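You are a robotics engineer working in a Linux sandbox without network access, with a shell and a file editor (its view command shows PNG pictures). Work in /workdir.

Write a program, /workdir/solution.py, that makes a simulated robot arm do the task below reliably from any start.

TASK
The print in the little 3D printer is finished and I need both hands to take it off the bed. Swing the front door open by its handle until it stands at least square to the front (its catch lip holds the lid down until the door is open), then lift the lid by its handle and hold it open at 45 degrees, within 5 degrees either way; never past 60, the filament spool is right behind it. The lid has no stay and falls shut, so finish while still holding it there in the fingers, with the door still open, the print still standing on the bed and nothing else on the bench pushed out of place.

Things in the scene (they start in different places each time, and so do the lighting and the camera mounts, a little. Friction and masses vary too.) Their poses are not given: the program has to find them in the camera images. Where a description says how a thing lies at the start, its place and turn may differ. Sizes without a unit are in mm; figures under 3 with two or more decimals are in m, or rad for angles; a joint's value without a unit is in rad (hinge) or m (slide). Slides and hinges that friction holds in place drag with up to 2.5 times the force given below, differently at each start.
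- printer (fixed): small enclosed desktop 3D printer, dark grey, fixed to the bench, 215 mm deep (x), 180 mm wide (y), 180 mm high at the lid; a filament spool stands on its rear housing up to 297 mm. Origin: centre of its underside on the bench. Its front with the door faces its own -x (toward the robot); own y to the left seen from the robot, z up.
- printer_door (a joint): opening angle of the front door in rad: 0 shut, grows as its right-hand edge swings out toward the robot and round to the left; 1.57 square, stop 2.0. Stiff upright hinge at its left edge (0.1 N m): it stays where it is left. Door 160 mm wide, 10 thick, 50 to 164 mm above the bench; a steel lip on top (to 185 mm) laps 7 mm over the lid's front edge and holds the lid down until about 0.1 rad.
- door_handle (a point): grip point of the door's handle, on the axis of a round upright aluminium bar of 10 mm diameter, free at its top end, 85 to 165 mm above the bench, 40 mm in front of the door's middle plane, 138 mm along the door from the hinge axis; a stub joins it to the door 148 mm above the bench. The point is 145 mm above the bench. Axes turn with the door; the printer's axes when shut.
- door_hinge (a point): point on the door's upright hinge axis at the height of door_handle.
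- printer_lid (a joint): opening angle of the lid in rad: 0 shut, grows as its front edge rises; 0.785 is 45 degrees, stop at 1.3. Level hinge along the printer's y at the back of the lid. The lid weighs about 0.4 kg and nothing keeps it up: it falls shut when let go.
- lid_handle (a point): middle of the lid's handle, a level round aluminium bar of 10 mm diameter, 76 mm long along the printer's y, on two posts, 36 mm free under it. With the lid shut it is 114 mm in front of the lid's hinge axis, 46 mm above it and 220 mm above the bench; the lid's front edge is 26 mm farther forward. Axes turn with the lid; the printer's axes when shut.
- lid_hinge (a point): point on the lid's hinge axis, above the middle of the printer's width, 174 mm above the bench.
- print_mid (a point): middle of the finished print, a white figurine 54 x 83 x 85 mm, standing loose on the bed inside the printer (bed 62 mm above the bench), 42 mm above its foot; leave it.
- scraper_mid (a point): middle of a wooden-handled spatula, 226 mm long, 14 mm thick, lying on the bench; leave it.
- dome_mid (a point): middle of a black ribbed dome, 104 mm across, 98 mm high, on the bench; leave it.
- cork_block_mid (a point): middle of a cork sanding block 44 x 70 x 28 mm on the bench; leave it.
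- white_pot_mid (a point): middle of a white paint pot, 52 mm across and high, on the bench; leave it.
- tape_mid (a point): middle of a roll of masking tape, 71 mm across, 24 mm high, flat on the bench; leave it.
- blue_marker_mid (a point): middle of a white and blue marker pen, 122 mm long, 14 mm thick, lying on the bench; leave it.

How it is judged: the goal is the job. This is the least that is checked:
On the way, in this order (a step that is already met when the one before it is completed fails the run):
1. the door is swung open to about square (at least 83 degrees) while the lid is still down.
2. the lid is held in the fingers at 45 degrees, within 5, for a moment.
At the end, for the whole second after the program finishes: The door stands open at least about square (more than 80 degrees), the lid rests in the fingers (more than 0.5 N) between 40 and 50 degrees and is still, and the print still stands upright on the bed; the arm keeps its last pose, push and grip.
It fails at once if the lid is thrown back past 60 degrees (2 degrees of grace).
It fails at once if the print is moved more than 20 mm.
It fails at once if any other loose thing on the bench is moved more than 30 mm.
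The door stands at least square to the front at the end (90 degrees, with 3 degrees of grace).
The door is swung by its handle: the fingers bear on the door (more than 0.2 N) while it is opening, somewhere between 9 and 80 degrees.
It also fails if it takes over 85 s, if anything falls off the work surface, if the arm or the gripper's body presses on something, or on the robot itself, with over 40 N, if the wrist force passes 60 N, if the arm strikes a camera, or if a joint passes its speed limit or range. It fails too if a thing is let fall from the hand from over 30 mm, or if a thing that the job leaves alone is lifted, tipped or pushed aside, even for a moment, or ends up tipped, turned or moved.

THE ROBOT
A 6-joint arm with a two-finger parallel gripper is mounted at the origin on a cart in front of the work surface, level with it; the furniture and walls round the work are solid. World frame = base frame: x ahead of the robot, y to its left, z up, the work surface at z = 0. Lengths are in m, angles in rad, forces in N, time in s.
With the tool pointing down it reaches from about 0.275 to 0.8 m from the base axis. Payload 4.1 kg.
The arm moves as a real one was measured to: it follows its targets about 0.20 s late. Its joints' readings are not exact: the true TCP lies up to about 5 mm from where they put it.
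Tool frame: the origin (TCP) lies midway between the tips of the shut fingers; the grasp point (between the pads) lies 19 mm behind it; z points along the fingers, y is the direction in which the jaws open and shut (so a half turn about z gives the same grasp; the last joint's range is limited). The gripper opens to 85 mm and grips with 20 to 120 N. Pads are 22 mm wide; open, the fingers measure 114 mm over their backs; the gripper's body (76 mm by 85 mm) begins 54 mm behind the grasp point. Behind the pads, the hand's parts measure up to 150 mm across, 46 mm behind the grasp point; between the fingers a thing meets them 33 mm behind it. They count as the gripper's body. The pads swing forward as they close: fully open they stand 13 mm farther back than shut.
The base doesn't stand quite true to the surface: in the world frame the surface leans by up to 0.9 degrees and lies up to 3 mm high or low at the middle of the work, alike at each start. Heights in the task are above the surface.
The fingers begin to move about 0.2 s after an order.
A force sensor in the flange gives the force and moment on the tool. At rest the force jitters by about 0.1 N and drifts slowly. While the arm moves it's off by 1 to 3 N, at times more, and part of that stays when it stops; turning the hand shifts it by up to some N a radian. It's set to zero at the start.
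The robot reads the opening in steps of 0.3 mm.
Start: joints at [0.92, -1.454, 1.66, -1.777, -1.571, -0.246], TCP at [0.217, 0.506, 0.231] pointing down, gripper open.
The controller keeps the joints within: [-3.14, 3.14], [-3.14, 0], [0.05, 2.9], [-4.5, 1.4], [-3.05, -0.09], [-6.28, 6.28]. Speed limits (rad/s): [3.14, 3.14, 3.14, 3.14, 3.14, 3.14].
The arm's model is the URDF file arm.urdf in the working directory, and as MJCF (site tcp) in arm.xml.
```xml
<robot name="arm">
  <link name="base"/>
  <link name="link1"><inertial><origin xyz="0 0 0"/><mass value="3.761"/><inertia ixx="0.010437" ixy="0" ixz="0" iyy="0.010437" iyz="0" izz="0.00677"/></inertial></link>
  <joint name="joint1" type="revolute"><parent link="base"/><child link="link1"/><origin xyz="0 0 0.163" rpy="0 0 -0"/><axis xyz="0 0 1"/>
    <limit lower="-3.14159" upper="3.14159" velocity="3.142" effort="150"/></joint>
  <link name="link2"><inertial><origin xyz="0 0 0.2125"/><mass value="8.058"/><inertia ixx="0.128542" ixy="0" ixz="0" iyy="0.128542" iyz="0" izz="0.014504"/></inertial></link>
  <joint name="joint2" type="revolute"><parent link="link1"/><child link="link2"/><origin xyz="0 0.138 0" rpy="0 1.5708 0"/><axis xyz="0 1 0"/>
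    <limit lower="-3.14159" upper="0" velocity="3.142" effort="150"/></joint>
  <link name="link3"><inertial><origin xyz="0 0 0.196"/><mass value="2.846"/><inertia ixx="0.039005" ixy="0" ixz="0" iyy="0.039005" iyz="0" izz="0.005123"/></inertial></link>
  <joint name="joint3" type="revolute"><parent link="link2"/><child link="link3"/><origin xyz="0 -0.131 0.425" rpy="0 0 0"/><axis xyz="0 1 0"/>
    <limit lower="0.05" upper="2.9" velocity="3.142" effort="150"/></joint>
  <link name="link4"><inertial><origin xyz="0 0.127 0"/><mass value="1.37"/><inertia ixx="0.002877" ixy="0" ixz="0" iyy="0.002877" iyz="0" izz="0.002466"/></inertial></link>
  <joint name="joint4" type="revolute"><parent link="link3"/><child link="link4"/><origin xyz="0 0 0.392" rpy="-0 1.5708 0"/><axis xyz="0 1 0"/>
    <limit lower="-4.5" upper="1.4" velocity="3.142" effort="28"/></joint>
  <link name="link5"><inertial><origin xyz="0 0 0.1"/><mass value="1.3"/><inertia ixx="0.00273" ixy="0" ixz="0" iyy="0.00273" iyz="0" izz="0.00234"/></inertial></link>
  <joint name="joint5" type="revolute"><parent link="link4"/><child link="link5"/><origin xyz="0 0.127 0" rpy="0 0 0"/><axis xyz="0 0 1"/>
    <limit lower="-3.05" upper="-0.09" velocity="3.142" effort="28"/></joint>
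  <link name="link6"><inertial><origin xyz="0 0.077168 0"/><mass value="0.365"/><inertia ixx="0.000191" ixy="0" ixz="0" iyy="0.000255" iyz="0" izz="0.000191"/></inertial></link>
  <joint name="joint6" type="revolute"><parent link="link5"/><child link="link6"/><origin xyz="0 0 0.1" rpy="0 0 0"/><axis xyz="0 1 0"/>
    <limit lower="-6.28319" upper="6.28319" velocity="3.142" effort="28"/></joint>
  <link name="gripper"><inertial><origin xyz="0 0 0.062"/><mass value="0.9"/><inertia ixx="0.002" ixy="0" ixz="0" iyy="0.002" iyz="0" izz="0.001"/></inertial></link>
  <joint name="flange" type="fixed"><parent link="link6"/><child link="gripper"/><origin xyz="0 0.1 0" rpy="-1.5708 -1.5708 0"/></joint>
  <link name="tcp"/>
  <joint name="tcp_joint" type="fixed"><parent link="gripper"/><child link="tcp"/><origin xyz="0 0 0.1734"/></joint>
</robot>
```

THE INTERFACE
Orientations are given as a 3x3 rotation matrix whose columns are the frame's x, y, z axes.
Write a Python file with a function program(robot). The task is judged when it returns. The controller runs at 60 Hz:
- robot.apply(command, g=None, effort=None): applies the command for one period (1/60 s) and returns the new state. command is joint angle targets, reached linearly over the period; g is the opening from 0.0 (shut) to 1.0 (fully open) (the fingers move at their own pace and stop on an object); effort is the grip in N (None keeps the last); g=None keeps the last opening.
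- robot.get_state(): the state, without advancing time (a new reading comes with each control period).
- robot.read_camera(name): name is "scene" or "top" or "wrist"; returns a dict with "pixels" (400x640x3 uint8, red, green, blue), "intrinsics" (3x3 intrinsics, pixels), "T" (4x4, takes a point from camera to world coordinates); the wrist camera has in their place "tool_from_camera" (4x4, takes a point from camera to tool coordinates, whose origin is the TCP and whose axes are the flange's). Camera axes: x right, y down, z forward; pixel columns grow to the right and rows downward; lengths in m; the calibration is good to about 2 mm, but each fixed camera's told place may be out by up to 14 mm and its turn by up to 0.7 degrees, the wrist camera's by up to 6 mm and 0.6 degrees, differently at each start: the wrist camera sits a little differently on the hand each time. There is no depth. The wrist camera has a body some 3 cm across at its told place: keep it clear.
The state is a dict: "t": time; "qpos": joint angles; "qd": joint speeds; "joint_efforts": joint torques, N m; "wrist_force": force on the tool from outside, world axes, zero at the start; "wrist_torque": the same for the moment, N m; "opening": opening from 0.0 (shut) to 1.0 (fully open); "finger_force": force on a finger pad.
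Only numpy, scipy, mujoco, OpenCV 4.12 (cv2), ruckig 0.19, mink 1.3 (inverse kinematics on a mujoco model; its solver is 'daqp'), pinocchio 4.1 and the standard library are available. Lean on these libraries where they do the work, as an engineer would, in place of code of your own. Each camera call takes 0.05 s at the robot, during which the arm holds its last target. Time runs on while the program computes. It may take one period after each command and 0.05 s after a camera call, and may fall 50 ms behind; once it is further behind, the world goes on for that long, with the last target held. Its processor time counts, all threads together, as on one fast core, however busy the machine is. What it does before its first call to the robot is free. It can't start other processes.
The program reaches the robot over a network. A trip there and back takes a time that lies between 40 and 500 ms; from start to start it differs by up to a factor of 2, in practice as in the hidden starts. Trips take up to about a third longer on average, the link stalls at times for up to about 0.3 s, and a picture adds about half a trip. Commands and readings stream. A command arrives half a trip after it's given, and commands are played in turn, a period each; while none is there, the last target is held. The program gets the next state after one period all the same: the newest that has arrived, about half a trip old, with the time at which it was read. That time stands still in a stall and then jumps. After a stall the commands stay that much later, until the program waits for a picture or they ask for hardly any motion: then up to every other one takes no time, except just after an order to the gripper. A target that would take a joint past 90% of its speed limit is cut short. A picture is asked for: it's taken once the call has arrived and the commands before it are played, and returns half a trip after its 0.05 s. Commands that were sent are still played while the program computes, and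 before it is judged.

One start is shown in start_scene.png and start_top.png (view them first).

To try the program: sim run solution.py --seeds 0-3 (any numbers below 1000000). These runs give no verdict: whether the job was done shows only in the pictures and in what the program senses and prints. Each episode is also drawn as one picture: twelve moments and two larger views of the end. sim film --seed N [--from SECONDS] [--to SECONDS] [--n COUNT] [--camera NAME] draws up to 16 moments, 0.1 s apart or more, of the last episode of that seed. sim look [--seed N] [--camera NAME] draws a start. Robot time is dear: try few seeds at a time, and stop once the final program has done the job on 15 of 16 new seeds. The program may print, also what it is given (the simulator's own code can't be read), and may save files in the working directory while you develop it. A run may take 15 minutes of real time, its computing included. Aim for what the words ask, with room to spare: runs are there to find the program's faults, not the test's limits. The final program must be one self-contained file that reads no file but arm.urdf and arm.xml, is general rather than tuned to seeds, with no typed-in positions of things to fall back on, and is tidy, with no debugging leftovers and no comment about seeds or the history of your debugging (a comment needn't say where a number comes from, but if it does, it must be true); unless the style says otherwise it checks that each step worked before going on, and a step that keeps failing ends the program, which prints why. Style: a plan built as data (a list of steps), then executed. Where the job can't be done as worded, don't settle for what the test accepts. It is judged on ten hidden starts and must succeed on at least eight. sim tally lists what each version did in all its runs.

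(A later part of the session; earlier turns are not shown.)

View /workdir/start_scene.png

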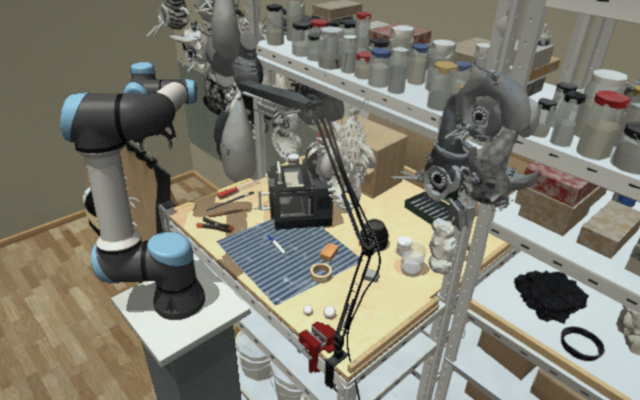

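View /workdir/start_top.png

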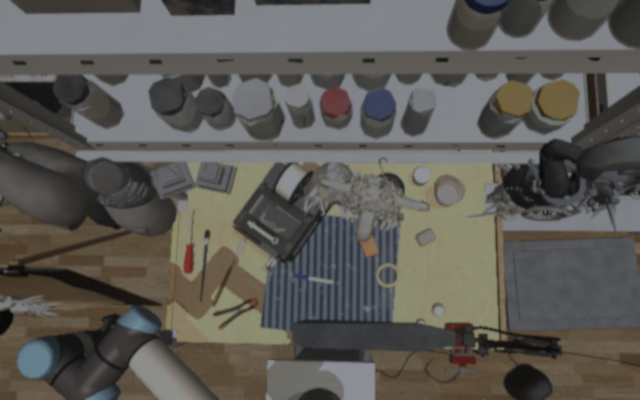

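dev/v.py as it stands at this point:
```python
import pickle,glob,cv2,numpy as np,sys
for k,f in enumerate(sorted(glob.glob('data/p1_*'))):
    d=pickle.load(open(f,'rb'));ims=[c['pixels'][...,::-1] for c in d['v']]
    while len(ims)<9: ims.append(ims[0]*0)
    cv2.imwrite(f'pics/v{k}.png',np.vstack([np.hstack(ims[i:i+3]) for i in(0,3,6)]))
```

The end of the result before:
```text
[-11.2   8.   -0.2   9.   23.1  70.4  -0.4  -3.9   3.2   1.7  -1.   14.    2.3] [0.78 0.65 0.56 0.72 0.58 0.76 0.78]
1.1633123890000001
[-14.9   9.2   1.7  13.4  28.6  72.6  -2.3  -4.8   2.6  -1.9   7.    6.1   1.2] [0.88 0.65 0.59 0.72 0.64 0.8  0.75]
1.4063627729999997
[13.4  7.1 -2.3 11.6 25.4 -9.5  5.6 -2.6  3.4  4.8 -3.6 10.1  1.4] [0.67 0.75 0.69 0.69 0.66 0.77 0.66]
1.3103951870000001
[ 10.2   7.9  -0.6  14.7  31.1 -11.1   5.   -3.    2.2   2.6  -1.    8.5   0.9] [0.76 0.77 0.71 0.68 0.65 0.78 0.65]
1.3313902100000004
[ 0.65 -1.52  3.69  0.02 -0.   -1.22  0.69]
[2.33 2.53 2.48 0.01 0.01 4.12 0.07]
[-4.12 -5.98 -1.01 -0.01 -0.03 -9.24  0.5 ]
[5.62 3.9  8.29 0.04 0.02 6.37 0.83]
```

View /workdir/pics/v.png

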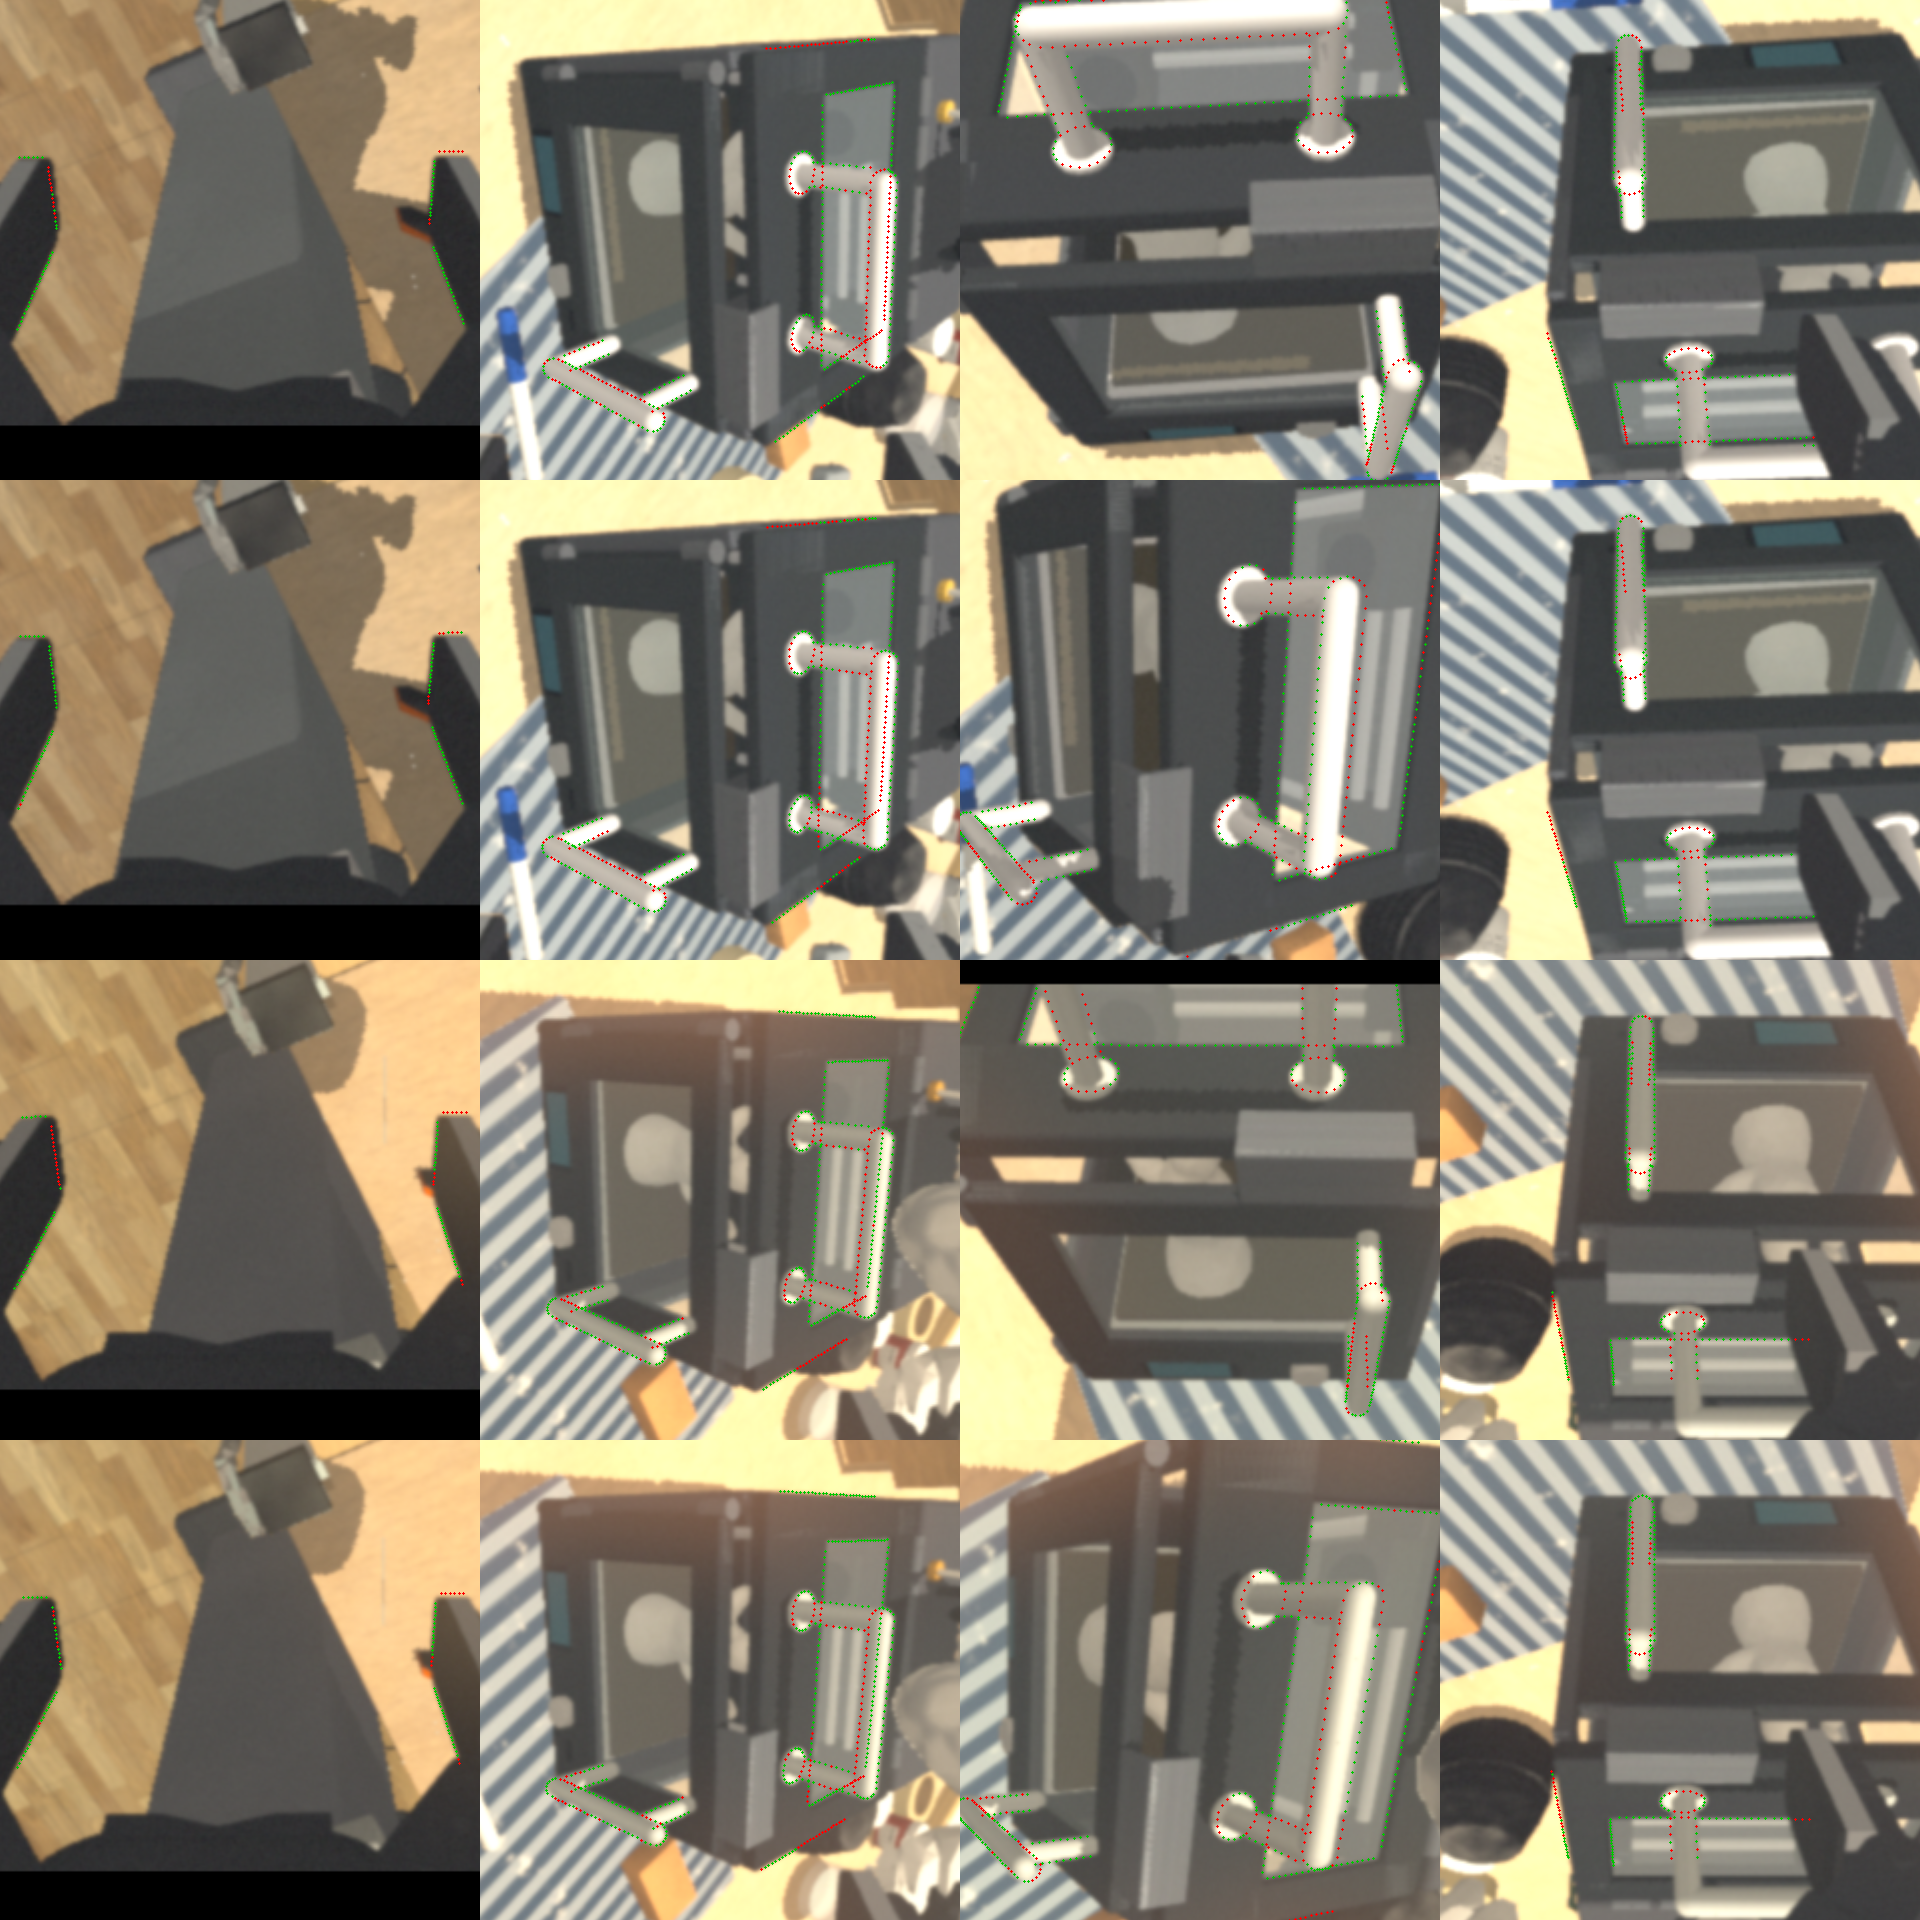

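```bash
cd /workdir; cat solution.py dev/wrap.py > dev/run.py; sim run dev/run.py --seeds 0-2
```

```text
seed 0: stopped at 36.92 s: the force at the wrist passed 60 N (36.92 s, 1.92 s of it while the program computed)
  peaks (forces smoothed over 0.04 s; joint_speed as a share of its limit): {'wrist_N': 62.37, 'joint_speed': 0.33}
  printed:
    fit [-11.6  13.    1.   13.4  28.4  20.6  -1.5  -1.4   0.7  10.7   5.4  13.4   2.7] [0.83 0.73 0.71 0.73 0.76 0.63 0.71 0.64]
    fit [ 0.6 -0.3 -0.8 -0. ] [0.36]
    Trying again to swing the door open: the door stands at 88.6 degrees.
    fit [ 0.3 -0.8 -2.7 -0.1] [0.53]
    Trying again to swing the door open: the hand met a force of more than 25 N.
    379970 [0.5112 0.1543 0.001 ] -34.8 survey@0:4N reach@11:2N grip@17:4N swing@19:9N let_go@27:3N open_fingers@30:1N let_go@31:2N open_fingers@33:1N reach@34:23N let_go@37:32N gap 40.0 pad 14.2 F [-4.4  1.8 37.4]
seed 1: ran (34.84 s, 1.88 s of it while the program computed)
  peaks (forces smoothed over 0.04 s; joint_speed as a share of its limit): {'wrist_N': 7.16, 'joint_speed': 0.3}
  printed:
    fit [11.8  6.9 -0.5 10.3 20.1 26.   4.1 -4.4  1.  -2.7  2.6 10.3  1.8] [0.66 0.77 0.7  0.69 0.67 0.64 0.7  0.63]
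    fit [-0.7 -0.3 -1.2  0. ] [0.26]
    Trying again to swing the door open: the door is not where it should be (26% matched).
    fit [-0.7 -0.3 -1.3  0. ] [0.29]
    Stopped, could not swing the door open: the door is not where it should be (29% matched).
    369861 [ 0.5477  0.0646 -0.0005] -30.5 survey@0:5N reach@11:2N grip@17:2N swing@20:8N let_go@28:3N open_fingers@30:1N let_go@31:1N open_fingers@32:1N gap 82.1 pad 0.0 F [ 0.3 -0.1 -0.3]
seed 2: stopped at 39.10 s: the force at the wrist passed 60 N (39.1 s, 1.8 s of it while the program computed)
  peaks (forces smoothed over 0.04 s; joint_speed as a share of its limit): {'wrist_N': 61.64, 'joint_speed': 0.3}
  printed:
    fit [-11.7   8.9  -1.1  15.5  34.8  31.7   1.4  -3.7   0.2   5.6  -8.3   6.    1.6] [0.8  0.64 0.7  0.53 0.72 0.69 0.67 0.57]
    fit [-0.8 -0.4 -1.8  0.1] [0.51]
    Trying again to swing the door open: the door stands at 85.2 degrees.
    fit [-0.4 -0.5 -1.5 -0.1] [0.52]
    363114 [ 0.5528  0.1358 -0.0011] -30.2 survey@0:3N reach@12:2N grip@18:9N swing@21:13N let_go@29:5N open_fingers@31:2N let_go@32:2N open_fingers@35:2N reach@36:5N gap 40.0 pad 10.3 F [-2.2 -2.  19.8]
seed 0 drawn, picture: /workdir/pics/film_8_0.png
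seed 1 drawn, picture: /workdir/pics/film_8_1.png
seed 2 drawn, picture: /workdir/pics/film_8_2.png
3 run
```

View /workdir/pics/film_8_0.png

```bash
cd /workdir; cat > dev/v.py <<'E'
import sys;sys.path[:0]=['.','dev']
import pickle,glob,cv2,numpy as np,solution as S
np.set_printoptions(precision=1,suppress=True,linewidth=200)
rows=[]
for f in sorted(glob.glob('data/r_*')):
    d=pickle.load(open(f,'rb'));n,c,T,g=d['shots'][6];im=cv2.resize(c['pixels'][...,::-1],None,fx=1.5,fy=1.5)
    cam=np.linalg.inv(d['printer']@S.DOOR.handle(96))@T@d['mount'];v=S.View(c,T,g)
    for p in v.pixels(cam,v.outline(S.DOOR_SHAPE,cam)[0]):cv2.circle(im,np.int32(p*1.5+.7),0,(0,0,255))
    rows.append(np.vstack([im[:,160:800],d['shots'][5][1]['pixels'][...,::-1]]))
    print(f)
    M=d['marks'];i=[m[1] for m in M].index('grip')
    for s,F,Tt,a in d['states'][M[i][2]:M[i+4][2]+100:40]:
        print(round(s['t'],1),round(a[0]),round(s['opening']*85,1),round(s['finger_force'],1),Tt[:3,:3].T@F,(np.linalg.inv(d['printer']@S.DOOR.grasp(a[0]))@Tt)[:3,3]*1e3)
cv2.imwrite('pics/v.png',np.hstack(rows))
E
python dev/v.py
```

View /workdir/pics/v.png

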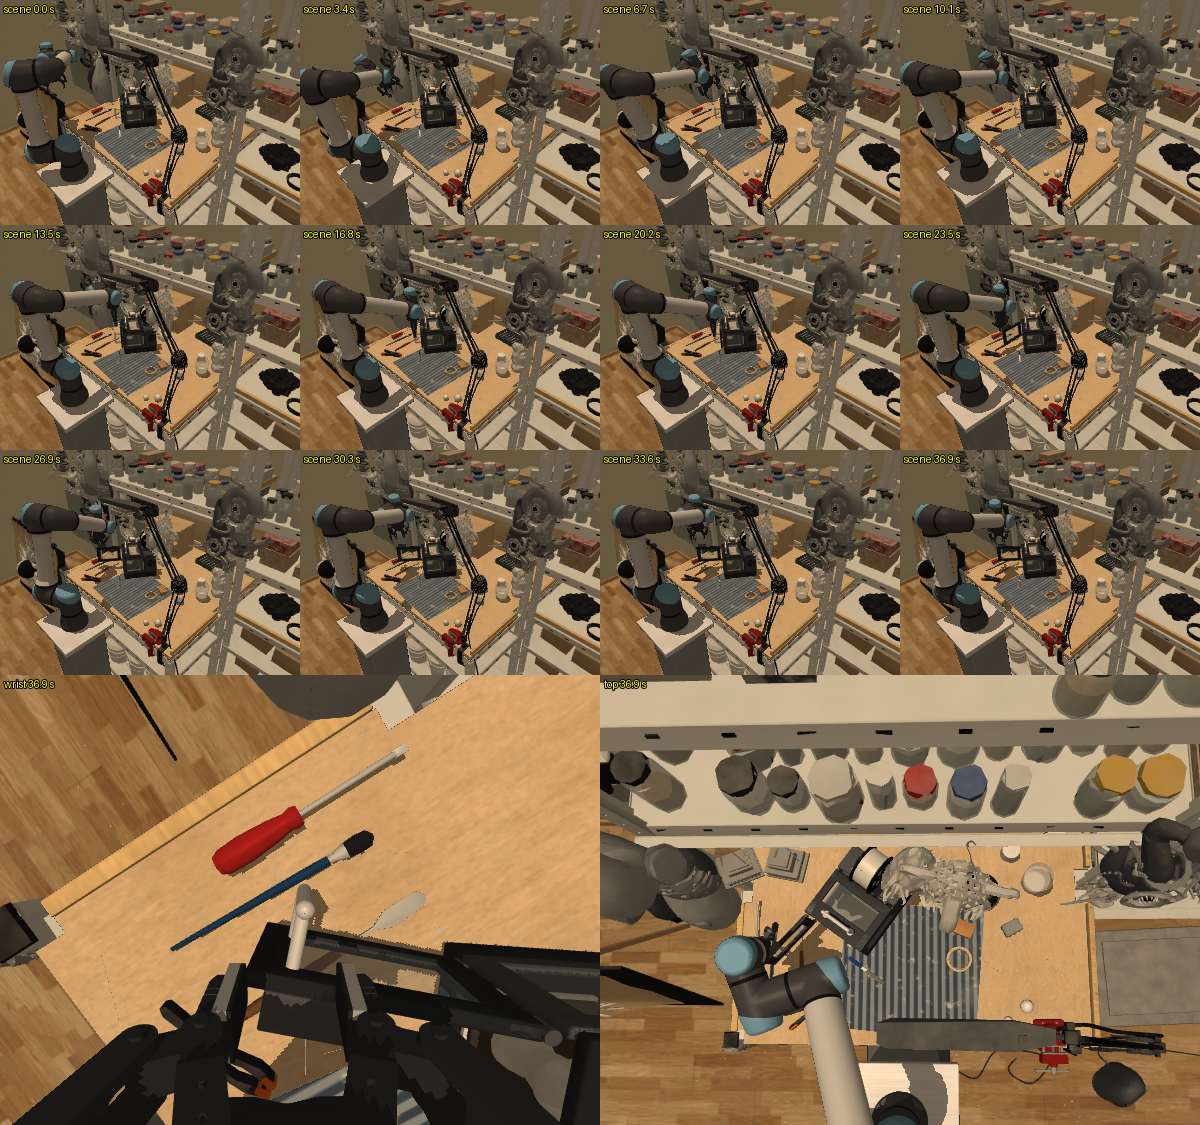

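```text
data/r_363114.pkl
18.1 2 40.0 0.0 [ 0.4 -0.5  0.1] [0. 0. 0.]
18.8 2 30.6 0.0 [ 0.6 -0.2 -0.2] [0. 0. 0.]
19.5 2 15.5 0.0 [ 0.3 -0.  -0.4] [0. 0. 0.]
20.1 2 10.8 1.3 [ 1.  -2.3 -0.7] [ 0. -0. -0.]
20.8 2 9.1 25.5 [ 2.7 -6.9 -3.3] [ 0.2 -0.5 -0.3]
21.5 5 9.1 24.9 [-1.7  1.2  4.9] [ 0.2 -0.7 -0.2]
22.1 15 9.1 24.5 [-0.4 -2.5  5.3] [ 0.1 -0.7  0.2]
22.8 24 9.1 24.7 [-0.2 -9.4  6.5] [ 0.1 -1.1  0.6]
23.5 33 9.1 24.9 [-1.9 -8.2  7.8] [-0.  -1.8  1.2]
24.1 43 9.1 25.5 [-1.8 -6.4  8.2] [-0.3 -2.3  1.9]
24.8 52 9.1 26.6 [-2.  -8.2  5.9] [-0.6 -2.8  2.5]
25.5 61 9.1 27.6 [-3.  -8.6  6.1] [-1.  -3.3  2.9]
26.1 71 9.1 28.5 [-3.8 -6.9  3.5] [-1.5 -3.6  3.2]
26.8 80 9.1 29.4 [-3.9 -6.3  2.9] [-2.1 -3.8  3.4]
27.5 89 9.1 30.3 [-4.1 -6.6  1.3] [-2.7 -3.9  3.5]
28.1 96 9.1 30.9 [-3.4 -6.  -0.8] [-3.1 -3.9  3.5]
28.8 96 9.1 30.9 [-3.1 -3.7 -1. ] [-3.1 -4.2  3.5]
29.5 96 21.2 0.0 [-1.2  0.1 -1. ] [-3.1 -4.2  3.5]
30.1 96 40.0 0.0 [-1.4  0.1  0.2] [ -2.   -2.7 -24.2]
data/r_369861.pkl
16.8 2 40.0 0.0 [-0.  -0.5 -0.6] [ 0.  0. -0.]
17.5 2 25.2 0.0 [ 0.1 -0.3 -0.6] [ 0.  0. -0.]
18.1 2 14.1 0.0 [-0.1 -0.5 -0.4] [ 0.  0. -0.]
18.8 2 9.4 15.6 [ 0.2 -0.4 -1.2] [ 0.  0. -0.]
19.5 2 9.1 25.5 [ 0.2 -0.7 -1.8] [ 0. -0. -0.]
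20.1 5 9.1 25.3 [-1.3 -0.3 -0.5] [ 0. -0. -0.]
20.8 15 9.1 25.2 [-1.4 -4.   1.5] [ 0.  -0.1  0. ]
21.5 24 9.1 25.1 [-0.3 -5.1  3.2] [ 0.1 -0.3  0.2]
22.1 33 9.1 25.2 [-1.3 -5.4  4.8] [ 0.1 -0.7  0.5]
22.8 43 9.1 25.5 [-0.5 -5.9  3.3] [-0.  -1.   0.7]
23.5 52 9.1 25.8 [-1.2 -5.5  2.5] [-0.1 -1.3  0.9]
24.2 61 9.1 26.0 [-0.5 -6.3  2. ] [-0.3 -1.7  1.1]
24.8 71 9.1 26.3 [-1.2 -5.2  2.1] [-0.6 -1.9  1.2]
25.5 80 9.1 26.6 [-0.7 -5.3  0.9] [-0.8 -2.1  1.2]
26.1 89 9.1 26.7 [-1.9 -5.   0.7] [-1.1 -2.2  1.2]
26.8 96 9.1 26.9 [-1.5 -4.2 -1.2] [-1.3 -2.3  1.2]
27.5 96 9.1 26.8 [-1.4 -2.7  0.2] [-1.3 -2.4  1.2]
28.1 96 39.4 0.0 [-0.1  1.4 -0.2] [-1.3 -2.4  1.2]
28.8 96 40.0 0.0 [0.7 1.6 0.3] [ -0.6  -1.1 -39.9]
data/r_379970.pkl
16.7 3 40.0 0.0 [0.1 0.1 0.1] [0. 0. 0.]
17.3 3 25.9 0.0 [ 0.  -0.3  0.4] [0. 0. 0.]
18.0 3 14.1 0.0 [ 0.1 -0.2  0.2] [0. 0. 0.]
18.7 3 9.4 15.3 [ 0.5 -2.  -1.2] [ 0. -0. -0.]
19.3 3 9.1 25.2 [-0.  -1.6 -0.8] [ 0.  -0.1 -0. ]
20.0 6 9.1 25.1 [-1.5 -1.7 -0.2] [ 0.  -0.1 -0. ]
20.7 16 9.1 24.7 [-1.2 -3.2  3.7] [ 0.  -0.2  0. ]
21.3 25 9.1 24.5 [ 0.  -4.7  7.2] [ 0.  -0.4  0.4]
22.0 34 9.1 24.8 [-0.4 -5.6  6.1] [ 0.  -0.7  0.9]
22.7 44 9.1 25.2 [-2.1 -6.1  5.2] [-0.1 -1.   1.3]
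23.3 53 9.1 25.6 [-1.6 -5.1  5.1] [-0.2 -1.4  1.6]
24.0 62 9.1 26.1 [-2.5 -4.5  3.9] [-0.4 -1.6  2. ]
24.7 72 9.1 26.4 [-2.8 -5.7  2.8] [-0.7 -1.8  2.1]
25.3 81 9.1 27.0 [-2.7 -5.6  2.2] [-1.  -2.   2.3]
26.0 90 9.1 27.4 [-2.5 -4.9 -0. ] [-1.3 -2.1  2.4]
26.7 96 9.1 27.8 [-2.3 -4.5  0.2] [-1.5 -2.2  2.4]
27.3 96 9.1 27.9 [-2.  -2.6 -0.1] [-1.5 -2.3  2.4]
28.0 96 39.7 0.0 [-0.9 -0.6 -0.1] [-1.5 -2.3  2.4]
28.4 96 40.0 0.0 [-0.6 -0.8 -0.4] [ -0.7  -1.1 -38.6]
```

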